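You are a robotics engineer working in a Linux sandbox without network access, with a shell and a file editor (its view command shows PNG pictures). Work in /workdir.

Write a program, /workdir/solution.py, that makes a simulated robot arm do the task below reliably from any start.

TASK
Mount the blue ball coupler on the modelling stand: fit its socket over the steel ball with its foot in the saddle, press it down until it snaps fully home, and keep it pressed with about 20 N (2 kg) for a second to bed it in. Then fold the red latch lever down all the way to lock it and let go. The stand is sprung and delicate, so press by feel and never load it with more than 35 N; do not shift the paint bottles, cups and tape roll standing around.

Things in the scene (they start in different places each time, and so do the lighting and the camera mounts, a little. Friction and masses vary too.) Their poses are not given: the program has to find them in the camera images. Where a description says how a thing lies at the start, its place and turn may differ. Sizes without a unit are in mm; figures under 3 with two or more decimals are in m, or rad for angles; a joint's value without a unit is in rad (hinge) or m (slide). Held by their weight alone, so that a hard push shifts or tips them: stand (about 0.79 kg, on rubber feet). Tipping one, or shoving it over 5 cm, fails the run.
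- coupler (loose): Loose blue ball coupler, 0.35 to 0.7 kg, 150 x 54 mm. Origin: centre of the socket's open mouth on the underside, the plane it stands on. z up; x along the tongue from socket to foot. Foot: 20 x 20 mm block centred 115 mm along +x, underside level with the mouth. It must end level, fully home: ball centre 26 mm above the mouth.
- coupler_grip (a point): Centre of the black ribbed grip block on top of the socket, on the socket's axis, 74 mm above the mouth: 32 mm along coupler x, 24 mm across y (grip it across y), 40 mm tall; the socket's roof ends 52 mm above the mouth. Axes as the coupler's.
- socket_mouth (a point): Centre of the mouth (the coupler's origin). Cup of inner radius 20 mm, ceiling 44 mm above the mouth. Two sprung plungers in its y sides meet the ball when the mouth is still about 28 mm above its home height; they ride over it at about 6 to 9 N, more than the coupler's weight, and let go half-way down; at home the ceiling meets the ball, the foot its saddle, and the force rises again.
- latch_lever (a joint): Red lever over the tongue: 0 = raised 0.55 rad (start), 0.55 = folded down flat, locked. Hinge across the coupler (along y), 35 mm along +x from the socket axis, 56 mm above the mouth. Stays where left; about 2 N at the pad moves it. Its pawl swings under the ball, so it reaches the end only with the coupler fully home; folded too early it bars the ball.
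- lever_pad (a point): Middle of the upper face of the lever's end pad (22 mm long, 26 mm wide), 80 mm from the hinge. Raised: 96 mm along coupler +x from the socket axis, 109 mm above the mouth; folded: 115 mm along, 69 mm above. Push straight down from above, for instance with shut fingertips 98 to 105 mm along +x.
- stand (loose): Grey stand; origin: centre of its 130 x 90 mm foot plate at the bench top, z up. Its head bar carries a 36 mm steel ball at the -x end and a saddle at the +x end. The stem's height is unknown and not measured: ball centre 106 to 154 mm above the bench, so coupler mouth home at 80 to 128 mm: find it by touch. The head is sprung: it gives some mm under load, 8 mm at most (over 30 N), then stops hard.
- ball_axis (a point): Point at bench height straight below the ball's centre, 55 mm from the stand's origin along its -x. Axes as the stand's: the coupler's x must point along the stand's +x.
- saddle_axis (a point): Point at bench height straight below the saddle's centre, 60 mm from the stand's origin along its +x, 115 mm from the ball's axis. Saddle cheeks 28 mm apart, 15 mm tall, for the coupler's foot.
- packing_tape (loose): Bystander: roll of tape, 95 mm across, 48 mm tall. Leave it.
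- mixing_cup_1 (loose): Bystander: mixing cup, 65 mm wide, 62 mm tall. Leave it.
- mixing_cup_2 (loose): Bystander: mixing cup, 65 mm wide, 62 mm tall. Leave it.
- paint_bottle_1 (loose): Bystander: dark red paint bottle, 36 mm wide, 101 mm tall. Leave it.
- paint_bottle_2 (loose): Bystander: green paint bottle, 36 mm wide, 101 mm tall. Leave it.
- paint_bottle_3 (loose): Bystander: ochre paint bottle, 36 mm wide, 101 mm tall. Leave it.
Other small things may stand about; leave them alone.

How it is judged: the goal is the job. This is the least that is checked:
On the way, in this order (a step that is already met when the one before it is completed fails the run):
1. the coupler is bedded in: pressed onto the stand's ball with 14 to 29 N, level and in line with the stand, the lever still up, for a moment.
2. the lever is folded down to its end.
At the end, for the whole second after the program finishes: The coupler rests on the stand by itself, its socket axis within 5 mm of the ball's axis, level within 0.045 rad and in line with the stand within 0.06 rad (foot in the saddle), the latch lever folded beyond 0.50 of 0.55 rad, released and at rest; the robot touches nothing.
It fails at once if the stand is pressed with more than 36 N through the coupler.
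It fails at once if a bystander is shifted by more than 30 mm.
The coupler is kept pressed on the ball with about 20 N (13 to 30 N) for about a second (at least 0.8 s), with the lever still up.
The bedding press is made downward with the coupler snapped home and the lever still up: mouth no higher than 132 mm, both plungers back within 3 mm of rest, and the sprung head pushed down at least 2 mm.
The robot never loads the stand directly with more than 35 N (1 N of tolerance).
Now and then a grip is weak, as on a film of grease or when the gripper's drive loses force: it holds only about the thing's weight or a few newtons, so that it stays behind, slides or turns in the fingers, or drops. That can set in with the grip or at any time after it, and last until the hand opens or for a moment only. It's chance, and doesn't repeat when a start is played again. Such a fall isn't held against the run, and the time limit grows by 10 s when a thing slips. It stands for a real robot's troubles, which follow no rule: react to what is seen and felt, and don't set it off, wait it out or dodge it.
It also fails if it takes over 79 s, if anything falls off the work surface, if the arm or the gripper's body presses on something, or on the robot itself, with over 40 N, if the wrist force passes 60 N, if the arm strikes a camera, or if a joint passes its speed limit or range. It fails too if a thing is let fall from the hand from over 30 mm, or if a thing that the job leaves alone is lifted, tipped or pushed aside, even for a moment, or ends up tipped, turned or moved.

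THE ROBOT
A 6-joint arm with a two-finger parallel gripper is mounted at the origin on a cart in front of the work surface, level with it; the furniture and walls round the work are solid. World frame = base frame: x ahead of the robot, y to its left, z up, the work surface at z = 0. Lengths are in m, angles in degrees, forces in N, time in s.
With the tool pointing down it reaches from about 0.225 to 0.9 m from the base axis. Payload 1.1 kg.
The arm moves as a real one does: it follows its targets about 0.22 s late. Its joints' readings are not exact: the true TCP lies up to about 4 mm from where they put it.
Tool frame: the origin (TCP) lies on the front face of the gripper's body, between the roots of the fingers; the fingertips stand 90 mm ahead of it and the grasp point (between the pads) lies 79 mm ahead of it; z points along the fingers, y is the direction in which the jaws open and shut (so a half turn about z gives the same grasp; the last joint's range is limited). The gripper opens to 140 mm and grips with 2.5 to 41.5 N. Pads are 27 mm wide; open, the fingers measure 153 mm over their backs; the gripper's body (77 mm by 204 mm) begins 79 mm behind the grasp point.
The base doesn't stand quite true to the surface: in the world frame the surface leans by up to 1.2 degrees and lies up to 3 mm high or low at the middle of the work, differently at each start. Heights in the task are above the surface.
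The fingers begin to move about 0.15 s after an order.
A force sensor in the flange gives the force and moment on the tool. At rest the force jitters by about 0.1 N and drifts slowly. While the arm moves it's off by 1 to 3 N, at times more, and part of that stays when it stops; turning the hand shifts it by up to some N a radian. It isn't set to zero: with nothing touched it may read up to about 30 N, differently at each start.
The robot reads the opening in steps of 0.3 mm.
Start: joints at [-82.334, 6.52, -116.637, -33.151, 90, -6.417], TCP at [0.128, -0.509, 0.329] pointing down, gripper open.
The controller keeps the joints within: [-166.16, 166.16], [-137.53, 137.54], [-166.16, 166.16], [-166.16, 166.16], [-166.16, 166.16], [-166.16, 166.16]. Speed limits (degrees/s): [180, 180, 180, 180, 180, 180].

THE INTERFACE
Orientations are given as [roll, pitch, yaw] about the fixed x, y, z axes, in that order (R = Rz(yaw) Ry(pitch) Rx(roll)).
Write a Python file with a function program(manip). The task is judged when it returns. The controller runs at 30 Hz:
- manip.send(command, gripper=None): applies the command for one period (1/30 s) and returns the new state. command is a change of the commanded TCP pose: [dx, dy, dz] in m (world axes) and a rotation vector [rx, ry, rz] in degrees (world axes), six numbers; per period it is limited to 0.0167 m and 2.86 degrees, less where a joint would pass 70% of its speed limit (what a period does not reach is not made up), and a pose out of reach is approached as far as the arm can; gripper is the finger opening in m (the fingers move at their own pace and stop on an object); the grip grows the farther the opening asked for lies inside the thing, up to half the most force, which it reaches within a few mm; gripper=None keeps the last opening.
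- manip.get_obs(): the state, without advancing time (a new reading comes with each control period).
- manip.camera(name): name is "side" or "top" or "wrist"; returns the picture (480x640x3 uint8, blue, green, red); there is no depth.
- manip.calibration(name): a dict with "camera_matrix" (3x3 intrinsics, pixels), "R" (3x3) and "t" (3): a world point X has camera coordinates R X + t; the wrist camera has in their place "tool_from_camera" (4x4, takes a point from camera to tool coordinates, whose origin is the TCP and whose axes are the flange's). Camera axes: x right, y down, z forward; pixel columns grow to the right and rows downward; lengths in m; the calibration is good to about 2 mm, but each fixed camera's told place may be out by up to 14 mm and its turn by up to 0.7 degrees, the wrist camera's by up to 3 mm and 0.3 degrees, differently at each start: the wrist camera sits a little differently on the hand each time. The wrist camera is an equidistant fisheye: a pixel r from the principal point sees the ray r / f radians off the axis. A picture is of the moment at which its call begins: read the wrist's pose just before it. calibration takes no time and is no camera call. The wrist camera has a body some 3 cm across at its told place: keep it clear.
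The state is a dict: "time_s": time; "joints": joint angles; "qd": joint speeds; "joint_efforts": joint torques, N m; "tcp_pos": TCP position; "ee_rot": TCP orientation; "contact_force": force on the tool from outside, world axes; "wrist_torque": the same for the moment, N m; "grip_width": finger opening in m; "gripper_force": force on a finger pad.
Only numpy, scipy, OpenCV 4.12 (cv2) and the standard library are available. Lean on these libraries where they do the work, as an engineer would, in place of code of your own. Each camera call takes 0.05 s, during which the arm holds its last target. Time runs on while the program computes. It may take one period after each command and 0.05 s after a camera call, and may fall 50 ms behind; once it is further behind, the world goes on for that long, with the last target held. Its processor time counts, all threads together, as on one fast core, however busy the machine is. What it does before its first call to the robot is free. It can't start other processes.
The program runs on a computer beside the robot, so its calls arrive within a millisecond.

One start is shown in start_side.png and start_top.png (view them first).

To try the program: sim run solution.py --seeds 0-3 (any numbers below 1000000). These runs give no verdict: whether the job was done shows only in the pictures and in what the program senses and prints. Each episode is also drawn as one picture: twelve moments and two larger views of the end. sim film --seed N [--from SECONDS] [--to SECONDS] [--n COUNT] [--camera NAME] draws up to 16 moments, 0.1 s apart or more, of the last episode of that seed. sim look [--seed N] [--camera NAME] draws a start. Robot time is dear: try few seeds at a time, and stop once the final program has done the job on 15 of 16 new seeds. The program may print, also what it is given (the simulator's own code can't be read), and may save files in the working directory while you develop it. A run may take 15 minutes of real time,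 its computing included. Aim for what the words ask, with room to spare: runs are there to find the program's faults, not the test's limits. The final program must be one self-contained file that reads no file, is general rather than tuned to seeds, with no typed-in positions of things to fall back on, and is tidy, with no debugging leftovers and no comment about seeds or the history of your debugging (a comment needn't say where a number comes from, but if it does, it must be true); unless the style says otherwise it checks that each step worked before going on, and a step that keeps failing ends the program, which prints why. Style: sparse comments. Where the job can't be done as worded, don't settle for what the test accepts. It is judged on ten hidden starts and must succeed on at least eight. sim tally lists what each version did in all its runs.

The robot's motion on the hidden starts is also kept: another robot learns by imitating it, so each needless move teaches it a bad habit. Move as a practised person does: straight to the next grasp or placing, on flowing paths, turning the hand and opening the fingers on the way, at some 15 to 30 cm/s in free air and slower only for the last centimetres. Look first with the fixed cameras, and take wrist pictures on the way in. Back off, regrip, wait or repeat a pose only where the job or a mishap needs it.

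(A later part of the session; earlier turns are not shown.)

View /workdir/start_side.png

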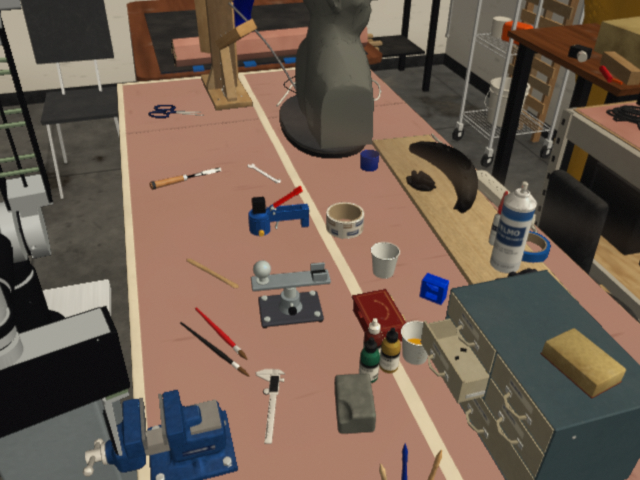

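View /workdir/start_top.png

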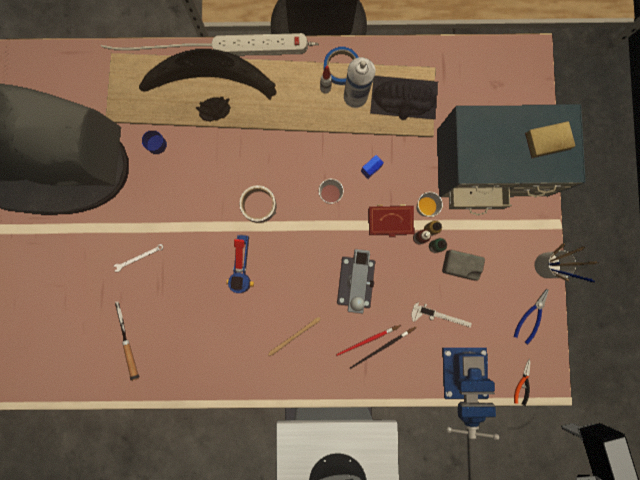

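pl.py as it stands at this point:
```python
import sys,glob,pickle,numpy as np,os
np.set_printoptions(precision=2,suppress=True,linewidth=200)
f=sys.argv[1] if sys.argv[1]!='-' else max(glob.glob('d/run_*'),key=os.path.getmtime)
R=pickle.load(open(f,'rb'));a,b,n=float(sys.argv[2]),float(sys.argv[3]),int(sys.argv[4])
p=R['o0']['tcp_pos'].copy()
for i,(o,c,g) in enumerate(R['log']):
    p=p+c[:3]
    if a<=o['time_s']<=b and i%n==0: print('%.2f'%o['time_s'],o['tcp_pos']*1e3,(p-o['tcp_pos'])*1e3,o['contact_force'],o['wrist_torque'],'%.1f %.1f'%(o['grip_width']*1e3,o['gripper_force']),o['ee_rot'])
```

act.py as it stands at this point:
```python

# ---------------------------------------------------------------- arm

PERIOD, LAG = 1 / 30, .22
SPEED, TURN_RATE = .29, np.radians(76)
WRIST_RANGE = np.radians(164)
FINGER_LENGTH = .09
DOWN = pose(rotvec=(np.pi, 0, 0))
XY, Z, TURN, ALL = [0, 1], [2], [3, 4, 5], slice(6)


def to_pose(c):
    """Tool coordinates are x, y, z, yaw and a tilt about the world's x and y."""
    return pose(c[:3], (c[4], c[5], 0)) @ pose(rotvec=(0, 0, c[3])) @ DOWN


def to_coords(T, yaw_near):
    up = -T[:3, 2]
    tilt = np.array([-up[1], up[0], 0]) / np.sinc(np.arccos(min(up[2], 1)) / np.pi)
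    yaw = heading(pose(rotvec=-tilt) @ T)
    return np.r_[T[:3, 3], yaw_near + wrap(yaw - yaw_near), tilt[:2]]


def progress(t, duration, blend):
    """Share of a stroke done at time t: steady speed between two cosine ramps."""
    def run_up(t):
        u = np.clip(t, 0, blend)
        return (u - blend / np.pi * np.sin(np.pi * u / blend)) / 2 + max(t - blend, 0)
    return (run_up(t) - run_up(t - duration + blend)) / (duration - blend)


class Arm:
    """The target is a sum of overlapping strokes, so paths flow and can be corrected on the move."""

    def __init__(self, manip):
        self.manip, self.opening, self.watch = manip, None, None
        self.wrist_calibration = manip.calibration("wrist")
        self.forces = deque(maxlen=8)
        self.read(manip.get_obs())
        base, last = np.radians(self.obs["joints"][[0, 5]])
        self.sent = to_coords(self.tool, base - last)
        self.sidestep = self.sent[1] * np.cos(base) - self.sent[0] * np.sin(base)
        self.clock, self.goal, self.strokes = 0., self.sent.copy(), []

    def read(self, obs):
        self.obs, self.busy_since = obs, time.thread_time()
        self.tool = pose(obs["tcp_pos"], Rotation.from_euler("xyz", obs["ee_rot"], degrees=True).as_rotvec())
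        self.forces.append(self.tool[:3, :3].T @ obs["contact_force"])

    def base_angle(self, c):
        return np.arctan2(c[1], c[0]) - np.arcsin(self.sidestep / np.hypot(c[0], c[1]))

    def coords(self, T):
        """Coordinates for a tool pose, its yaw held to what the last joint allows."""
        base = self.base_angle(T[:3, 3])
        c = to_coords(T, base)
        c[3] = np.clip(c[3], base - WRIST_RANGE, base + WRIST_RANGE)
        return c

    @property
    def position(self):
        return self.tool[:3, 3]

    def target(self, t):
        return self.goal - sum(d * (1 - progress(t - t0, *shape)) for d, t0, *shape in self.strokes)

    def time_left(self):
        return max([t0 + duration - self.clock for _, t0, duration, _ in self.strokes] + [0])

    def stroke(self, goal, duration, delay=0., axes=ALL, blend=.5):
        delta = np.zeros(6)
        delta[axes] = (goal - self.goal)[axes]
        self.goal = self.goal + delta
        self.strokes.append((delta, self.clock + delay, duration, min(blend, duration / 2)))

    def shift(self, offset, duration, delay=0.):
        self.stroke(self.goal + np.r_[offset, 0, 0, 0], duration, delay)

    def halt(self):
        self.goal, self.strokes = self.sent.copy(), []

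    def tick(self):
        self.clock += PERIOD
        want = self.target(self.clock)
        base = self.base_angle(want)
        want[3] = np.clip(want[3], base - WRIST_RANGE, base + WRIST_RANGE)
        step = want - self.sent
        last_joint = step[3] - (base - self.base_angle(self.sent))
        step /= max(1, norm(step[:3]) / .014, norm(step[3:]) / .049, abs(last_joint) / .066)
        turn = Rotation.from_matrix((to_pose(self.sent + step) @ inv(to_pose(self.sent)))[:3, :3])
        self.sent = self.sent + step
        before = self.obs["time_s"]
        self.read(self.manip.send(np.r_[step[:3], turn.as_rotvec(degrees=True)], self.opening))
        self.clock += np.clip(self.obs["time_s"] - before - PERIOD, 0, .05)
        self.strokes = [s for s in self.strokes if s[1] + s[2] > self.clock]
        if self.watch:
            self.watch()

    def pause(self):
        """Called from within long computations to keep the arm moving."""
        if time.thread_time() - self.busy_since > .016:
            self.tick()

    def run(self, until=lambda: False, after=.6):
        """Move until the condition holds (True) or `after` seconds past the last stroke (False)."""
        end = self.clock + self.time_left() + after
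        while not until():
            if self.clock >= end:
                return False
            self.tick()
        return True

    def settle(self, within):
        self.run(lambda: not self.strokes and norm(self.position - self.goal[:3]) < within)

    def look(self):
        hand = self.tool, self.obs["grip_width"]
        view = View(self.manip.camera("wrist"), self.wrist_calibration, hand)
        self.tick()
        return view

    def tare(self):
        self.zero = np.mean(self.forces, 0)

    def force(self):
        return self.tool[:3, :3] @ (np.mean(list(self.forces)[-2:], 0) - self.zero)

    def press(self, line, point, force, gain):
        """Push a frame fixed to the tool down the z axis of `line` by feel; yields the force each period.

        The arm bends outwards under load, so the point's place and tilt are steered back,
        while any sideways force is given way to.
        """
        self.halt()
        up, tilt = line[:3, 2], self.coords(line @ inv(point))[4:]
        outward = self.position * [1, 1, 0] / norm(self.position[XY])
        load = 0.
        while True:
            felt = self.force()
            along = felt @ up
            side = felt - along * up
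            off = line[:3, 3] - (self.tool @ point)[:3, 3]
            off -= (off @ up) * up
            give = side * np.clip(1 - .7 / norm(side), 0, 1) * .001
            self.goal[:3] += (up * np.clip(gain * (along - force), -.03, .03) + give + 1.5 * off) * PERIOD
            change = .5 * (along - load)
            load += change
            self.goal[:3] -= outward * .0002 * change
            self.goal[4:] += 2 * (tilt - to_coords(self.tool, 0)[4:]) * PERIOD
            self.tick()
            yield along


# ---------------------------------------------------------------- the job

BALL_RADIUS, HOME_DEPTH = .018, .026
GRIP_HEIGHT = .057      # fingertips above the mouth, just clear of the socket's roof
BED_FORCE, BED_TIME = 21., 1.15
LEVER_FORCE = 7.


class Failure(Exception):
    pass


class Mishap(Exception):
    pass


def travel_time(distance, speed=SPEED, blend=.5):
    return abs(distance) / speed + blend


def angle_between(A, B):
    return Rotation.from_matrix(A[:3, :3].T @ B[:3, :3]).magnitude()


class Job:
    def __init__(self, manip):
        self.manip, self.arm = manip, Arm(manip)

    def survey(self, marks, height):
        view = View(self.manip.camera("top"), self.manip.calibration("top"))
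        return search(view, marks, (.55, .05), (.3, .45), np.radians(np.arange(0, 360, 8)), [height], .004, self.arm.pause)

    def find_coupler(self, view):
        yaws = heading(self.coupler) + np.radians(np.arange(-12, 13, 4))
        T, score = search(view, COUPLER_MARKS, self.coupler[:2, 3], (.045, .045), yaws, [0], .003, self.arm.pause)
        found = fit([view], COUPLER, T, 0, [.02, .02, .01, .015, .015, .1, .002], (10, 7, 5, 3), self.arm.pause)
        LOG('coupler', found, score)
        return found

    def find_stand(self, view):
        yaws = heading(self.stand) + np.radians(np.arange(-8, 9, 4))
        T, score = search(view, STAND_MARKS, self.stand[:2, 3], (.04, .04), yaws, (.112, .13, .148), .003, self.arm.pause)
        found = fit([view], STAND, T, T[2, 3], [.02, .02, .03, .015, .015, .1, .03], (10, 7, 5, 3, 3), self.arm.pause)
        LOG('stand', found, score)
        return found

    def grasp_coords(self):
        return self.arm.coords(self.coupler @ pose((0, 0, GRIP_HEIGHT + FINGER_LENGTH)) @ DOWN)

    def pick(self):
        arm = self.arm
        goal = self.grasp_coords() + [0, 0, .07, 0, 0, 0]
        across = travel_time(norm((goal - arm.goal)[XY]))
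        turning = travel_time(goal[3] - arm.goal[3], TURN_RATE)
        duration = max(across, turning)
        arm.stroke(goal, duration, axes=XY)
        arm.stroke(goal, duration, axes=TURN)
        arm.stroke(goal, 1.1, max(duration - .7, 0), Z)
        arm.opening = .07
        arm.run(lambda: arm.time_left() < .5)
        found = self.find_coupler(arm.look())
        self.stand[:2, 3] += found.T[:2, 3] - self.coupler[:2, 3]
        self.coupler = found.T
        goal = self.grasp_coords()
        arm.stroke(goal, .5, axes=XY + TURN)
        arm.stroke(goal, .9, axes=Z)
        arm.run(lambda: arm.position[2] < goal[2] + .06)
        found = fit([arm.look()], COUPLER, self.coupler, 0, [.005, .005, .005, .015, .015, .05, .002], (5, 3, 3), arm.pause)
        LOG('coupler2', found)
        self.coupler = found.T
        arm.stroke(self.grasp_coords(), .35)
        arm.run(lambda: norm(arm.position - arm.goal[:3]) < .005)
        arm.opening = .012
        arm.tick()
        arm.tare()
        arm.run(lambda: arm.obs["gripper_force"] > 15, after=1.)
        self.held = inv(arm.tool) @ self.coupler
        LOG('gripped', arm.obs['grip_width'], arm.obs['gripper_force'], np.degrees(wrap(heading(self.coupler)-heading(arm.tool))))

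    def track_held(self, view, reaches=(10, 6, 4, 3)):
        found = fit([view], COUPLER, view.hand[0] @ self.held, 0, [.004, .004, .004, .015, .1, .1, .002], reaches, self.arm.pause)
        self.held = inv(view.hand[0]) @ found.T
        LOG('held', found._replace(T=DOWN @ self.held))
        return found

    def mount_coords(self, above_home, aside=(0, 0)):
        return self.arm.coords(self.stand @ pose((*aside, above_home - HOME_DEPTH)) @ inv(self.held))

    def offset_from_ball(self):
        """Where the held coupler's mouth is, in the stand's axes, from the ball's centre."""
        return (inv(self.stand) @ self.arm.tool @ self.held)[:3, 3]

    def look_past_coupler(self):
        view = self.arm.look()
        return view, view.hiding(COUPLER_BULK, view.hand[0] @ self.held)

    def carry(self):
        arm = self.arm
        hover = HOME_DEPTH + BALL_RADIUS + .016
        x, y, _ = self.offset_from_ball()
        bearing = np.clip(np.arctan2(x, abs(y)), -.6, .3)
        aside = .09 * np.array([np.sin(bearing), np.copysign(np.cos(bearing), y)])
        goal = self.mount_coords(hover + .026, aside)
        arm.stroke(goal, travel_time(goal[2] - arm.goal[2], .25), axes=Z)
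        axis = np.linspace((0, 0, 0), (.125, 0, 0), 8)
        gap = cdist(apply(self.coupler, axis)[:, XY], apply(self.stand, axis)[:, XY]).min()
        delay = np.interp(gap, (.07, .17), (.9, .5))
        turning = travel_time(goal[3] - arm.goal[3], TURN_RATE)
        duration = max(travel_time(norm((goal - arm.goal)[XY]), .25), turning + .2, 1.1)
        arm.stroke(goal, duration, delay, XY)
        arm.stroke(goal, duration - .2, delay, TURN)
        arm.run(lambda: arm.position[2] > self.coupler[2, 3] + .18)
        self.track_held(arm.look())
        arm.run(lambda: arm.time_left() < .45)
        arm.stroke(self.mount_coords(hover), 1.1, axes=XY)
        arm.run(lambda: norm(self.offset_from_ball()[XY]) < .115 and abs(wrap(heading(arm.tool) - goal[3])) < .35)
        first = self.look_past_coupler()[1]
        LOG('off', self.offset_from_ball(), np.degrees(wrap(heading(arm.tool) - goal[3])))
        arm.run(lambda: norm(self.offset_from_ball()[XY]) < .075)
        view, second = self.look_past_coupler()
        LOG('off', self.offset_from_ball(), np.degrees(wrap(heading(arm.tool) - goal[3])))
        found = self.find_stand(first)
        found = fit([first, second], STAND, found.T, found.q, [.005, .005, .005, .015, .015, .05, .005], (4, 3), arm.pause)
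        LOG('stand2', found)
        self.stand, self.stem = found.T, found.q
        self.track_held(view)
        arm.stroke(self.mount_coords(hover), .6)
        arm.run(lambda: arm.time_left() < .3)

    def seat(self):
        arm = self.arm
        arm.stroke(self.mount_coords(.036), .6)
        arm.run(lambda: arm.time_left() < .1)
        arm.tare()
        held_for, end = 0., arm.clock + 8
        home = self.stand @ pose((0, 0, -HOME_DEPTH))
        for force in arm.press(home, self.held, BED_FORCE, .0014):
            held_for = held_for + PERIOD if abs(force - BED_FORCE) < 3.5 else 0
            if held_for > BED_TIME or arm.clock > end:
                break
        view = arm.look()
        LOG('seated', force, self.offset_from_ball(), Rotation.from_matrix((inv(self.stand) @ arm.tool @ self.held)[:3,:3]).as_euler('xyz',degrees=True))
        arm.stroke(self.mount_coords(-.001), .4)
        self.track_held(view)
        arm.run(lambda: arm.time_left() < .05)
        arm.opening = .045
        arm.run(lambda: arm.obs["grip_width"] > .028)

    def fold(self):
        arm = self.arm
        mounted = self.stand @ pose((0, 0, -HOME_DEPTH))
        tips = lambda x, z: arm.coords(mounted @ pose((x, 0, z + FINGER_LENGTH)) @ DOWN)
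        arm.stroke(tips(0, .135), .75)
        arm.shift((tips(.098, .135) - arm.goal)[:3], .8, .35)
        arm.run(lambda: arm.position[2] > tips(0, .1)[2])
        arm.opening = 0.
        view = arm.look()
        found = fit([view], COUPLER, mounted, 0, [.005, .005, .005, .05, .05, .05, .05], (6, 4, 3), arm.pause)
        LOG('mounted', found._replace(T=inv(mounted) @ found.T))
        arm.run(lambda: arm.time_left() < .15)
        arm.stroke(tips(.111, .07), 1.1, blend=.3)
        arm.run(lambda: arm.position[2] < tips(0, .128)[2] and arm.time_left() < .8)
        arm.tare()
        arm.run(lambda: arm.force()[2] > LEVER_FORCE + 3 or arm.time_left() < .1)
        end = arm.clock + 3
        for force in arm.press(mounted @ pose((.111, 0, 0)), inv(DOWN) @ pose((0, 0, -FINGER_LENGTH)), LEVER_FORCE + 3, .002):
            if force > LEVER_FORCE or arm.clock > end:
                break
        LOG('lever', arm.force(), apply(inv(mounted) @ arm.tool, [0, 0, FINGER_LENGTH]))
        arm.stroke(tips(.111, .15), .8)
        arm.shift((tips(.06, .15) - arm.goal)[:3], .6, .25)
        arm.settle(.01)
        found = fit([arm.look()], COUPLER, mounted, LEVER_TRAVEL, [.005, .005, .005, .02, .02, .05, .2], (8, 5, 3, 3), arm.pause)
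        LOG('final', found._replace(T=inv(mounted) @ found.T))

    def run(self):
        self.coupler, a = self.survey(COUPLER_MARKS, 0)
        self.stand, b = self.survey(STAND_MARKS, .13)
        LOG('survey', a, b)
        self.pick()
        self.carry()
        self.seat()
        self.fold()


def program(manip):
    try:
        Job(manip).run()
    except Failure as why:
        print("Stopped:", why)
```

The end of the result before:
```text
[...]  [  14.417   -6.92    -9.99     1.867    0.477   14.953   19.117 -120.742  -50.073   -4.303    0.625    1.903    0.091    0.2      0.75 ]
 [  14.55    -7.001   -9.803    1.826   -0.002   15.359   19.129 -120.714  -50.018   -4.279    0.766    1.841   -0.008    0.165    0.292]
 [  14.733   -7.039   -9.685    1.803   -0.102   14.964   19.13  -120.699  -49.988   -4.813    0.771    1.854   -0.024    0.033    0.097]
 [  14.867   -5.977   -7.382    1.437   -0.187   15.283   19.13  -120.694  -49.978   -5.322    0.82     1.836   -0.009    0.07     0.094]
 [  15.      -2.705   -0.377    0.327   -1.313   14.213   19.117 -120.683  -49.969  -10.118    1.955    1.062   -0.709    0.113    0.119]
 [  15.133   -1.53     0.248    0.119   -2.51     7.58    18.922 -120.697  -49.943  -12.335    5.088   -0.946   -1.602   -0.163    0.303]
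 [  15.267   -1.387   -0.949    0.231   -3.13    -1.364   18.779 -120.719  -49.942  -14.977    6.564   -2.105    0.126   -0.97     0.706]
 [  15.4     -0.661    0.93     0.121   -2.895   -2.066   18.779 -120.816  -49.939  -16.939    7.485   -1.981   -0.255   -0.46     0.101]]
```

```bash
cd /workdir; python3 - <<'E'
s=open('act.py').read()
a=s.index("    def press(self, line");b=s.index("# ---------------------------------------------------------------- the job")
s=s[:a]+'''    def press(self, stop, point, force, gain):
        """Push a frame fixed to the tool down the z axis of `stop` by feel; yields the force each period.

        The point slows as it nears `stop`. The wrist bends outwards under load, so the target leans
        in to match, and any sideways force that remains is given way to.
        """
        self.halt()
        up, tilt = stop[:3, 2], self.coords(stop @ inv(point))[4:]
        outward = self.position[XY] / norm(self.position[XY])
        lean = np.r_[-outward * .00027, 0, 0, np.array([-outward[1], outward[0]]) * np.radians(.055)]
        recent, load = deque([self.force() @ up], maxlen=5), self.force() @ up
        while True:
            felt = self.force()
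            along = felt @ up
            side = felt - along * up
            off = stop[:3, 3] - (self.tool @ point)[:3, 3]
            limit = np.interp(-off @ up, (.003, .010), (.014, .032))
            off -= (off @ up) * up
            give = side * np.clip(1 - .7 / norm(side), 0, 1) * .001
            self.goal[:3] += (up * np.clip(gain * (along - force), -.03, limit) + give + off) * PERIOD
            self.goal[4:] += .7 * (tilt - to_coords(self.tool, 0)[4:]) * PERIOD
            recent.append(along)
            change = .5 * (2 * along - recent[0] - load)
            load += change
            self.goal += lean * change
            self.tick()
            yield along


'''+s[b:]
s=s.replace("arm.press(mounted @ pose((.111, 0, 0))","arm.press(mounted @ pose((.111, 0, .069))").replace("LEVER_FORCE = 7.","LEVER_FORCE = 5.5").replace("arm.stroke(tips(.111, .07), 1.1, blend=.3)","arm.stroke(tips(.111, .072), 1.2, blend=.3)").replace("LEVER_FORCE + 3 or arm.time_left() < .1","LEVER_FORCE + 3 or arm.time_left() < .05").replace("LEVER_FORCE + 3, .002)","LEVER_FORCE + 2, .0025)")
s=s.replace('''        self.track_held(arm.look())
        arm.run(lambda: arm.time_left() < .45)
''','''        self.track_held(arm.look())
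        while arm.time_left() > 1.1:
            t = arm.clock + .35
            arm.run(lambda: arm.clock > t)
            self.track_held(arm.look())
        arm.run(lambda: arm.time_left() < .45)
''')
s=s.replace("        arm.stroke(self.mount_coords(-.001), .4)","        LOG('side', np.abs([(o['contact_force']-arm.tool[:3,:3]@arm.zero) for o,_,_ in _R['log'][-110:]]).max(0))\n        arm.stroke(self.mount_coords(-.001), .4)")
open('act.py','w').write(s)
E
cat vis.py act.py shim.py > dev.py; sim run dev.py --seeds 7;sim run dev.py --seeds 13; python3 pl.py - 4.5 20 4
```

```text
seed 7: ran (19.0 s)
  peaks (forces smoothed over 0.04 s; joint_speed as a share of its limit): {'wrist_N': 15.7, 'joint_speed': 0.48}
  printed:
    0.40 survey 0.9577 0.9942
    3.85 coupler [611.9 179.2   6. ] rpy [  -0.91    1.34 -159.25] q 0.0003 m 0.81 n 221 0.8676
    4.40 coupler2 [611.7 178.8   6.4] rpy [  -0.71    1.49 -159.11] q 0.0000 m 0.76 n 206
    5.20 gripped 0.026 20.0346 -5.898
    5.92 held [  -0.6    1.7 -147.5] rpy [0.35 1.35 0.5 ] q 0.0001 m 0.60 n 126
    6.37 held [  -0.6    1.6 -147.3] rpy [0.27 1.22 0.46] q 0.0001 m 0.62 n 132
    6.85 held [  -0.6    1.6 -147.2] rpy [0.22 1.28 0.43] q 0.0001 m 0.62 n 131
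    7.33 held [  -0.4    1.7 -147.2] rpy [0.22 1.06 0.41] q 0.0000 m 0.64 n 136
    7.82 held [  -0.4    1.7 -147.3] rpy [0.16 1.08 0.27] q 0.0001 m 0.64 n 136
    8.23 off [0.0336 0.0987 0.0592] -10.581
    8.78 off [0.0165 0.0592 0.0603] -0.0582
    8.92 stand [481.   32.8 146.3] rpy [  0.69  -0.43 -11.92] q 0.1489 m 0.91 n 253 0.9768
    8.95 stand2 [480.4  32.6 145.4] rpy [  0.86  -0.68 -11.87] q 0.1478 m 0.88 n 429
    8.98 held [  -0.7    1.7 -147.6] rpy [0.39 1.41 0.53] q 0.0000 m 0.60 n 126
    13.30 seated 20.6211 [ 0.0017  0.0006 -0.0301] [-0.0142 -0.3512  0.0304]
    13.30 side [ 7.169   3.0504 21.0581]
    13.33 held [  -0.7    1.8 -147.6] rpy [0.44 1.37 0.55] q 0.0000 m 0.62 n 131
    14.58 mounted [1.9 0.6 0.2] rpy [-0.32  0.35 -0.4 ] q -0.0065 m 0.79 n 193
    16.72 lever [-3.1795 -0.1472  6.426 ] [ 0.1119 -0.      0.0662]
    17.70 final [2.6 0.1 3. ] rpy [-0.1  -0.14 -0.26] q 0.5324 m 0.60 n 84
    /workdir/d/run_218621891.pkl
seed 7 drawn, picture: /workdir/pics/film_6_7.png
1 run
seed 13: ran (20.52 s)
  peaks (forces smoothed over 0.04 s; joint_speed as a share of its limit): {'wrist_N': 17.45, 'joint_speed': 0.43}
  printed:
    0.37 survey 0.8434 0.9292
    4.45 coupler [582.5 392.    6. ] rpy [  -0.52   -0.04 -158.05] q 0.0000 m 0.87 n 224 0.8169
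    5.00 coupler2 [582.  391.8   6.2] rpy [  -0.7    -0.24 -158.09] q -0.0000 m 0.78 n 212
    5.77 gripped 0.0266 18.9195 8.8152
    6.48 held [  -0.7   -0.6 -148. ] rpy [ 0.27 -0.3   8.93] q -0.0000 m 0.19 n 36
    6.97 held [  -0.7   -0.6 -148.2] rpy [ 0.34 -0.25  9.05] q -0.0000 m 0.21 n 39
    7.45 held [  -0.7   -0.6 -148.3] rpy [ 0.49 -0.3   9.17] q -0.0000 m 0.20 n 38
    7.90 held [  -0.8   -0.5 -148.4] rpy [ 0.59 -0.25  9.15] q -0.0000 m 0.20 n 38
    8.38 held [  -0.9   -0.6 -147.6] rpy [ 0.48 -0.18  7.98] q 0.0000 m 0.22 n 42
    8.83 held [  -1.3   -0.7 -147. ] rpy [ 0.4 -0.1  0.5] q 0.0001 m 0.61 n 120
    9.58 off [-0.0069  0.1066  0.0613] 5.2445
    10.03 off [-0.0037  0.062   0.0611] 0.0639
    10.17 stand [505.2  45.5 153.1] rpy [ -0.05   0.06 -10.36] q 0.1520 m 0.89 n 262 0.7014
    10.20 stand2 [505.1  45.6 153.3] rpy [ -0.07   0.05 -10.45] q 0.1521 m 0.86 n 425
    10.23 held [  -1.2   -0.7 -146.8] rpy [ 0.14 -0.26  0.18] q 0.0001 m 0.68 n 123
    14.68 seated 20.5311 [ 0.0017  0.0005 -0.0296] [ 0.0076 -0.2713  0.0508]
    14.68 side [ 5.2968  2.8496 21.0631]
    14.72 held [  -0.6   -0.8 -147. ] rpy [ 0.05 -0.67  0.1 ] q 0.0001 m 0.62 n 114
    15.97 mounted [2.4 0.5 0.3] rpy [ 0.    0.22 -0.41] q -0.0041 m 0.80 n 196
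    18.20 lever [-2.0503 -0.3713  6.7566] [ 0.1118 -0.      0.0654]
    19.22 final [ 2.7 -0.1  2.5] rpy [ 0.01 -0.04 -0.26] q 0.5558 m 0.57 n 80
    /workdir/d/run_218673890.pkl
seed 13 drawn, picture: /workdir/pics/film_7_13.png
1 run
4.58 [601.62 396.4  255.  ] [ -1.67   0.82 -33.66] [ 2.35 17.53  5.51] [ 0.09 -0.15  0.51] 70.1 0.0 [ 179.91    0.14 -167.81]
4.72 [600.96 396.9  232.92] [ -9.67  -2.98 -24.79] [ 2.26 17.37  4.29] [ 0.08 -0.14  0.51] 70.1 0.0 [ 179.96   -0.02 -167.35]
4.85 [595.75 395.07 217.4 ] [-11.72  -3.91 -25.39] [ 2.75 18.64  4.61] [ 0.07 -0.14  0.51] 70.1 0.0 [ 179.81   -0.01 -167.17]
5.03 [586.82 391.8  196.93] [ -3.7   -0.99 -29.61] [ 1.89 17.51  4.62] [ 0.05 -0.12  0.51] 70.1 0.0 [ 179.56    0.   -167.02]
5.17 [584.75 391.2  181.38] [ -1.58  -0.58 -25.02] [ 3.47 18.25  5.95] [ 0.06 -0.13  0.49] 70.1 0.0 [ 179.47    0.04 -166.99]
5.30 [583.34 390.65 163.48] [ -0.09  -0.25 -10.2 ] [ 2.86 18.4   3.85] [ 0.06 -0.13  0.5 ] 70.1 0.0 [ 179.49   -0.31 -166.97]
5.43 [582.91 390.69 155.59] [ 0.34 -0.3  -2.37] [ 2.1  18.06  4.45] [ 0.06 -0.13  0.5 ] 70.1 0.0 [ 179.42   -0.44 -166.95]
5.57 [583.13 390.94 154.48] [ 0.12 -0.55 -1.27] [ 2.86 17.69  4.79] [ 0.06 -0.14  0.5 ] 65.4 0.0 [ 179.35   -0.35 -166.94]
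5.70 [583.12 390.97 154.27] [ 0.13 -0.58 -1.06] [ 2.79 17.83  4.58] [ 0.06 -0.13  0.49] 39.3 0.0 [ 179.33   -0.33 -166.94]
5.83 [582.9  390.59 153.56] [ 0.35 -0.2  -0.1 ] [ 2.26 18.2   6.81] [-0.06 -0.06  0.44] 23.8 20.7 [ 179.33   -0.4  -166.94]
5.97 [582.91 390.58 153.56] [ 0.34 -0.19  5.74] [ 1.93 17.86  6.64] [-0.13  0.12  0.46] 23.8 20.7 [ 179.32   -0.4  -166.94]
6.10 [582.1  389.98 154.16] [ 1.15  0.41 23.53] [ 2.49 18.62 -0.38] [ 0.1  -0.24  0.52] 23.8 20.7 [ 179.41   -0.7  -166.95]
6.23 [581.48 389.46 165.44] [ 1.77  0.92 42.03] [ 2.68 17.66 -0.13] [ 0.07 -0.23  0.5 ] 23.8 20.7 [ 179.46   -0.89 -166.97]
6.37 [582.57 389.99 191.13] [ 0.62  0.13 49.67] [ 3.17 17.5  -0.16] [ 0.1  -0.26  0.49] 23.8 20.7 [ 179.39   -0.65 -166.98]
6.55 [583.3  390.23 231.48] [-1.31 -5.01 55.1 ] [ 4.18 18.38 -0.24] [ 0.14 -0.31  0.5 ] 23.8 20.7 [ 179.31   -0.35 -167.27]
6.68 [581.95 387.23 262.51] [ -2.02 -10.45  53.09] [ 1.83 17.61 -1.19] [ 0.09 -0.22  0.52] 23.8 20.7 [ 179.44   -0.72 -170.02]
6.82 [581.14 381.19 298.49] [ -3.78 -15.01  34.26] [ 4.3  17.77  1.17] [ 0.08 -0.25  0.51] 23.8 20.7 [ 179.38   -0.43 -176.15]
7.00 [578.11 368.7  328.34] [ -3.51 -13.84   9.07] [ 4.22 16.62  0.44] [-0.03 -0.2   0.53] 23.8 20.7 [179.43  -0.4  172.57]
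7.13 [576.26 360.3  336.22] [ -4.55 -17.34   1.6 ] [ 4.01 17.98  0.45] [-0.01 -0.24  0.54] 23.8 20.7 [179.47  -0.44 164.26]
7.27 [573.13 349.18 337.72] [ -4.32 -18.13   0.12] [ 3.99 17.15  0.59] [-0.07 -0.2   0.52] 23.8 20.7 [179.75  -0.63 154.07]
7.45 [569.17 333.19 338.22] [ -3.26 -14.03  -0.38] [ 4.67 16.1   1.  ] [-0.17 -0.19  0.47] 23.8 20.7 [179.97  -0.64 139.37]
7.58 [566.94 324.05 338.35] [ -3.93 -16.79  -0.5 ] [ 5.05 15.57  0.57] [-0.12 -0.17  0.43] 23.8 20.7 [-179.95   -0.63  130.53]
7.72 [564.28 313.34 338.19] [ -4.16 -17.98  -0.35] [ 5.93 15.8   0.68] [-0.16 -0.13  0.38] 23.8 20.7 [-179.84   -0.57  120.35]
7.90 [560.37 297.27 338.26] [ -3.15 -13.81  -0.42] [ 5.68 14.58  0.3 ] [-0.21 -0.07  0.25] 23.8 20.7 [-179.73   -0.47  105.31]
8.03 [558.05 287.71 338.37] [ -3.72 -16.15  -0.52] [ 5.46 14.26  0.66] [-0.18 -0.05  0.21] 23.8 20.7 [-179.69   -0.41   96.35]
8.17 [555.51 277.48 338.2 ] [ -4.08 -17.81  -0.36] [ 5.87 13.73 -0.22] [-0.19  0.01  0.12] 23.8 20.7 [-179.65   -0.33   86.5 ]
8.35 [551.63 261.56 338.24] [ -3.1  -13.8   -0.39] [ 3.89 12.91 -0.13] [-0.22  0.06 -0.01] 23.8 20.7 [-179.63   -0.2    71.59]
8.48 [549.31 252.03 338.34] [ -3.67 -16.16  -0.49] [ 3.87 12.47  0.22] [-0.17  0.1  -0.06] 23.8 20.7 [-179.63   -0.15   62.66]
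8.62 [546.78 241.8  338.19] [ -4.04 -17.83  -0.35] [ 3.71 12.14  0.58] [-0.14  0.13 -0.12] 23.8 20.7 [-179.64   -0.07   52.81]
8.75 [543.97 230.3  338.21] [ -4.12 -18.24  -0.37] [ 2.38 11.1   1.2 ] [-0.13  0.18 -0.19] 23.8 20.7 [-179.68   -0.01   42.  ]
8.93 [540.38 215.61 338.32] [ -3.43 -15.44  -0.48] [ 1.2  12.24  0.02] [-0.08  0.21 -0.26] 23.8 20.7 [-179.74    0.05   28.39]
9.07 [538.02 205.91 338.25] [ -3.97 -17.64  -0.4 ] [ 1.17 11.21  0.65] [-0.04  0.22 -0.32] 23.8 20.7 [-179.77    0.08   18.91]
9.20 [535.24 194.6  338.23] [ -4.1  -18.29  -0.39] [ 0.77 11.97 -0.56] [-0.    0.22 -0.35] 23.8 20.7 [-179.82    0.1     8.25]
9.33 [532.38 182.78 338.29] [ -4.38 -19.38  -0.45] [-0.04 12.06 -0.38] [ 0.05  0.21 -0.36] 23.8 20.7 [-179.86    0.1    -2.82]
9.47 [529.36 170.36 338.3 ] [ -3.85 -17.2   -0.46] [ 0.27 12.29  0.64] [ 0.06  0.24 -0.36] 23.8 20.7 [-179.91    0.1   -13.29]
9.65 [525.8  155.8  338.38] [ -3.7  -17.39  -0.54] [-0.25 12.75  0.4 ] [ 0.1   0.24 -0.36] 23.8 20.7 [-179.94    0.07  -21.71]
9.78 [523.55 145.4  338.3 ] [ -4.69 -21.81  -0.45] [-0.65 13.24  1.35] [ 0.15  0.22 -0.34] 23.8 20.7 [-179.92    0.04  -23.83]
9.92 [520.51 131.29 338.11] [ -5.63 -26.17  -0.26] [ 0.04 13.03  0.74] [ 0.15  0.21 -0.34] 23.8 20.7 [-179.93    0.02  -24.57]
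10.10 [515.78 108.76 338.12] [ -6.48 -29.53  -0.28] [-0.9  12.62  1.01] [ 0.11  0.24 -0.33] 23.8 20.7 [-179.95   -0.02  -24.84]
10.23 [512.09  90.81 338.05] [ -5.85 -25.8   -0.2 ] [-0.16 13.47  0.24] [ 0.11  0.23 -0.34] 23.8 20.7 [-179.94   -0.02  -24.8 ]
10.37 [508.21  73.16 338.12] [ -3.23 -15.54  -0.52] [-0.71 11.7   1.1 ] [ 0.07  0.25 -0.34] 23.8 20.7 [-179.94   -0.03  -24.87]
10.50 [506.04  62.18 338.05] [-0.39 -9.12 -1.67] [-0.86 12.24  1.18] [ 0.07  0.23 -0.34] 23.8 20.7 [-179.94   -0.03  -24.22]
10.63 [505.6   55.82 337.29] [ 1.2  -7.21 -3.16] [ 0.02 12.    0.03] [ 0.1   0.23 -0.35] 23.8 20.7 [-179.99    0.02  -21.18]
10.77 [506.26  50.98 336.43] [ 1.05 -4.37 -9.19] [-0.1  12.79 -0.23] [ 0.09  0.22 -0.35] 23.8 20.7 [179.94  -0.   -16.35]
10.90 [507.09  47.8  332.06] [  0.23  -1.29 -15.11] [ 0.02 12.19  0.71] [ 0.07  0.22 -0.36] 23.8 20.7 [179.87   0.02 -12.7 ]
11.03 [507.29  46.67 323.21] [  0.02  -0.16 -12.43] [-0.38 12.14  0.77] [ 0.07  0.24 -0.34] 23.8 20.7 [179.83   0.12 -11.22]
11.17 [507.07  46.47 314.31] [ 0.31  0.03 -7.5 ] [-0.11 11.43  0.02] [ 0.08  0.25 -0.34] 23.8 20.7 [179.79   0.31 -10.78]
11.30 [507.35  46.45 309.43] [ 0.    0.04 -6.6 ] [ 0.05 12.55  1.26] [ 0.08  0.24 -0.36] 23.8 20.7 [179.79   0.26 -10.66]
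11.43 [507.48  46.45 305.41] [-0.35  0.03 -6.47] [ 0.38 11.51  0.87] [ 0.08  0.24 -0.34] 23.8 20.7 [179.8    0.23 -10.63]
11.57 [507.84  46.59 302.51] [-2.   -0.2  -7.18] [-2.79 13.24  6.83] [ 0.49  0.79 -0.33] 23.8 20.7 [179.87   0.12 -10.61]
11.70 [508.26  46.31 300.51] [-4.72 -0.06 -7.78] [ 0.73 11.64 10.29] [ 0.14  0.   -0.34] 23.8 20.7 [179.8   -0.04 -10.62]
11.83 [506.99  46.05 297.98] [-2.63  0.3  -7.54] [ 2.49 12.08  7.61] [ 0.17 -0.31 -0.33] 23.8 20.7 [179.73   0.19 -10.64]
11.97 [505.71  46.47 294.02] [ 0.42  0.14 -6.24] [ 2.71 14.8   9.57] [ 0.96 -0.42 -0.36] 23.8 20.8 [179.82   0.5  -10.63]
12.10 [505.97  46.34 290.13] [ 0.27  0.45 -4.89] [ 3.8  14.17  6.53] [ 0.74 -0.75 -0.36] 23.8 20.8 [179.76   0.59 -10.63]
12.23 [506.15  46.34 286.71] [ 1.49  0.77 -4.28] [ 3.71 15.09  6.14] [ 0.86 -0.73 -0.36] 23.8 20.8 [179.74   0.7  -10.63]
12.37 [506.46  46.4  282.83] [ 2.68  1.06 -3.5 ] [ 3.28 14.53  3.17] [ 0.71 -0.61 -0.37] 23.8 20.8 [179.68   0.79 -10.66]
12.50 [506.8   46.7  278.65] [ 3.91  1.1  -2.92] [ 1.72 13.61  0.1 ] [ 0.48 -0.13 -0.36] 23.8 20.7 [179.62   0.86 -10.66]
12.63 [508.51  46.87 276.02] [ 1.17  0.91 -3.97] [-3.62 11.42  4.55] [-0.    0.59 -0.35] 23.8 20.7 [179.61   0.52 -10.65]
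12.77 [509.91  46.94 274.24] [-2.16  0.65 -5.24] [-5.26 11.65  8.82] [-0.07  0.88 -0.41] 23.8 20.7 [179.66   0.24 -10.67]
12.90 [509.58  46.97 272.92] [-4.91  0.3  -6.02] [-5.07 11.27 14.13] [-0.11  0.88 -0.38] 23.8 20.7 [179.68   0.15 -10.67]
13.03 [509.03  47.   272.3 ] [-5.5   0.13 -6.71] [-0.97 11.36 16.26] [-0.03 -0.01 -0.32] 23.8 20.7 [179.69   0.1  -10.67]
13.17 [508.69  47.   271.96] [-5.17  0.07 -7.4 ] [ 1.41 11.22 16.88] [-0.05 -0.48 -0.32] 23.8 20.7 [179.7    0.06 -10.65]
13.30 [508.47  47.   271.73] [-5.05 -0.07 -8.07] [ 1.91 11.37 17.45] [-0.06 -0.47 -0.34] 23.8 20.7 [179.71  -0.03 -10.64]
13.43 [508.37  47.   271.4 ] [-5.25 -0.22 -8.49] [ 1.43 10.94 18.6 ] [-0.05 -0.31 -0.36] 23.8 20.7 [179.72  -0.08 -10.63]
13.57 [508.35  47.   271.  ] [-5.81 -0.39 -8.61] [ 1.19 11.2  20.09] [-0.07 -0.23 -0.39] 23.8 20.7 [179.72  -0.09 -10.62]
13.70 [508.3   47.   270.88] [-6.02 -0.53 -8.79] [ 1.97 11.24 20.74] [-0.09 -0.41 -0.41] 23.8 20.7 [179.72  -0.08 -10.6 ]
13.83 [508.27  46.93 270.84] [-5.91 -0.57 -8.96] [ 2.57 11.45 20.65] [-0.02 -0.52 -0.41] 23.8 20.7 [179.73  -0.08 -10.59]
13.97 [508.28  46.87 270.78] [-5.72 -0.58 -9.14] [ 2.21 11.83 21.03] [ 0.01 -0.51 -0.43] 23.8 20.7 [179.75  -0.07 -10.59]
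14.10 [508.32  46.83 270.56] [-6.16 -0.63 -9.05] [ 1.8  11.85 21.55] [ 0.03 -0.51 -0.43] 23.8 20.7 [179.77  -0.04 -10.59]
14.23 [508.33  46.78 270.53] [-6.17 -0.63 -9.04] [ 2.02 12.37 21.77] [ 0.06 -0.51 -0.44] 23.8 20.7 [179.78  -0.03 -10.59]
14.37 [508.3   46.76 270.49] [-6.07 -0.63 -9.02] [ 2.66 12.05 21.85] [ 0.08 -0.68 -0.42] 23.8 20.7 [179.79  -0.01 -10.58]
14.50 [508.27  46.74 270.45] [-5.95 -0.65 -8.98] [ 3.54 12.56 21.73] [ 0.1  -0.8  -0.42] 23.8 20.7 [179.8    0.01 -10.58]
14.68 [508.34  46.72 270.47] [-5.64 -0.62 -9.04] [ 3.15 12.28 21.34] [ 0.1  -0.75 -0.42] 23.8 20.7 [179.8    0.04 -10.58]
14.82 [508.41  46.72 270.33] [-4.82 -0.55 -6.62] [ 2.47 12.13 21.75] [ 0.11 -0.59 -0.41] 23.8 20.7 [179.8    0.07 -10.58]
14.95 [508.56  46.72 270.53] [-2.18 -0.32  0.29] [ 1.   12.26 21.  ] [ 0.11 -0.32 -0.42] 23.8 20.7 [179.8    0.08 -10.58]
15.08 [508.6   46.71 272.33] [-1.33 -0.24  0.76] [ 0.35 11.98 13.79] [ 0.07 -0.12 -0.44] 23.8 20.7 [179.81   0.02 -10.58]
15.22 [508.35  46.71 273.5 ] [-1.08 -0.24 -0.41] [ 0.73 11.83  5.52] [ 0.05  0.05 -0.36] 24.7 0.0 [179.81   0.01 -10.57]
15.35 [507.38  46.73 272.47] [-0.14 -0.27  1.82] [ 0.38 11.89  4.34] [ 0.05  0.11 -0.35] 42.4 0.0 [179.76   0.28 -10.57]
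15.48 [506.83  46.74 272.78] [ 0.12 -0.37 13.3 ] [ 0.58 12.26  4.21] [ 0.05  0.1  -0.35] 44.9 0.0 [179.74   0.39 -10.57]
15.62 [506.11  46.59 279.23] [ 0.25 -0.42 31.76] [-0.02 11.32  3.06] [ 0.04  0.09 -0.34] 44.9 0.0 [179.72   0.52 -10.59]
15.75 [506.32  46.3  298.19] [ 3.33 -1.06 38.71] [ 0.65 11.65  2.79] [ 0.05  0.08 -0.34] 44.9 0.0 [179.77   0.36 -10.58]
15.88 [508.42  45.74 323.3 ] [19.01 -3.94 27.17] [-0.29 11.41  4.25] [ 0.05  0.14 -0.34] 44.9 0.0 [179.85   0.07 -10.51]
16.07 [523.25  42.82 347.57] [46.08 -8.77  4.72] [-1.63 11.95  4.85] [ 0.06  0.19 -0.34] 44.9 0.0 [179.93  -0.3  -10.46]
16.20 [550.03  37.94 353.6 ] [43.01 -8.26 -1.33] [-0.49 11.79  3.73] [ 0.05  0.1  -0.36] 28.3 0.0 [179.94  -0.31 -10.44]
16.33 [578.31  32.53 353.44] [23.1  -4.4  -1.37] [ 0.58 11.98  3.93] [ 0.04  0.06 -0.35] 3.9 0.0 [179.91  -0.14 -10.47]
16.47 [594.32  29.4  352.7 ] [ 8.24 -1.48 -4.55] [ 0.13 11.77  4.71] [ 0.03  0.07 -0.35] 0.6 0.0 [179.9   -0.06 -10.48]
16.60 [599.73  28.36 350.43] [  4.59  -0.78 -11.02] [-0.36 12.08  4.62] [ 0.04  0.12 -0.34] 0.6 0.0 [179.91   0.02 -10.46]
16.73 [603.09  27.86 345.12] [  3.11  -0.64 -15.05] [ 0.22 12.07  4.73] [ 0.05  0.11 -0.34] 0.6 0.0 [179.93  -0.14 -10.44]
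16.87 [605.21  27.41 335.83] [  2.87  -0.55 -15.1 ] [ 0.1  12.42  4.69] [ 0.05  0.12 -0.34] 0.6 0.0 [179.93  -0.07 -10.45]
17.00 [607.59  26.93 326.83] [  2.38  -0.42 -15.45] [ 1.08 11.52  7.59] [-0.01 -0.15 -0.33] 0.6 1.5 [179.94  -0.15 -10.45]
17.13 [610.67  26.3  319.48] [  1.19  -0.15 -17.43] [ 2.95 11.15  8.78] [-0.09 -0.57 -0.35] 0.6 1.9 [179.98  -0.45 -10.47]
17.27 [611.39  26.06 308.14] [  2.23  -0.25 -14.82] [ 1.95 12.48  7.57] [-0.03 -0.37 -0.36] 0.6 1.4 [179.93  -0.12 -10.46]
17.40 [612.2   25.92 297.31] [ 2.21 -0.27 -7.89] [ 1.15 11.59  6.15] [ 0.01 -0.15 -0.33] 0.6 0.9 [179.9    0.15 -10.45]
17.53 [613.54  25.68 291.29] [ 1.   -0.07 -3.46] [ 0.69 11.46  6.78] [ 0.01 -0.14 -0.34] 0.6 0.8 [179.91   0.13 -10.45]
17.67 [614.08  25.6  288.86] [ 0.63  0.   -2.91] [ 0.23 11.71  6.41] [ 0.02 -0.02 -0.34] 0.6 0.8 [179.91   0.09 -10.45]
17.80 [614.37  25.55 287.1 ] [ 0.55  0.06 -3.14] [ 0.49 10.91  5.99] [ 0.02  0.03 -0.33] 0.6 0.8 [179.92   0.04 -10.45]
17.93 [614.66  25.53 285.12] [ 0.08  0.07 -3.15] [-0.53 11.45  6.6 ] [ 0.02  0.07 -0.34] 0.6 0.8 [179.93   0.   -10.45]
18.07 [614.91  25.5  283.51] [-0.53  0.11 -3.34] [-0.99 11.59  9.32] [ 0.05  0.33 -0.34] 0.6 2.0 [179.94  -0.05 -10.45]
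18.20 [614.98  25.49 282.62] [-2.33  0.04 -3.24] [-2.16 11.59 11.8 ] [ 0.05  0.49 -0.33] 0.6 3.5 [179.95  -0.11 -10.45]
18.33 [614.8   25.49 282.37] [-2.1   0.05 -0.46] [ 0.   11.69 12.51] [ 0.01  0.11 -0.34] 0.6 3.9 [179.94  -0.11 -10.44]
18.47 [614.48  25.45 282.79] [-1.47  0.12 13.78] [ 3.24 10.95  9.94] [-0.03 -0.57 -0.34] 0.6 2.9 [179.94  -0.05 -10.45]
18.60 [611.61  25.54 286.76] [-2.6   0.94 36.61] [ 0.12 11.48  2.02] [ 0.05  0.13 -0.35] 0.6 0.0 [179.83   0.79 -10.46]
18.73 [609.73  25.63 306.81] [-17.92   4.18  43.33] [ 0.33 11.21  3.4 ] [ 0.03  0.04 -0.33] 0.6 0.0 [179.84   0.69 -10.46]
18.87 [599.67  26.89 333.67] [-27.57   6.65  31.11] [ 1.23 11.23  4.16] [ 0.03  0.07 -0.34] 0.6 0.0 [179.88   0.38 -10.53]
19.00 [582.99  30.12 355.62] [-18.43   4.83  11.67] [ 0.65 11.28  4.57] [ 0.05  0.12 -0.34] 0.6 0.0 [179.93  -0.   -10.53]
19.18 [567.91  33.3  365.78] [-3.53  1.69  1.51] [-0.01 11.98  4.46] [ 0.06  0.14 -0.35] 0.6 0.0 [179.94  -0.04 -10.51]
```

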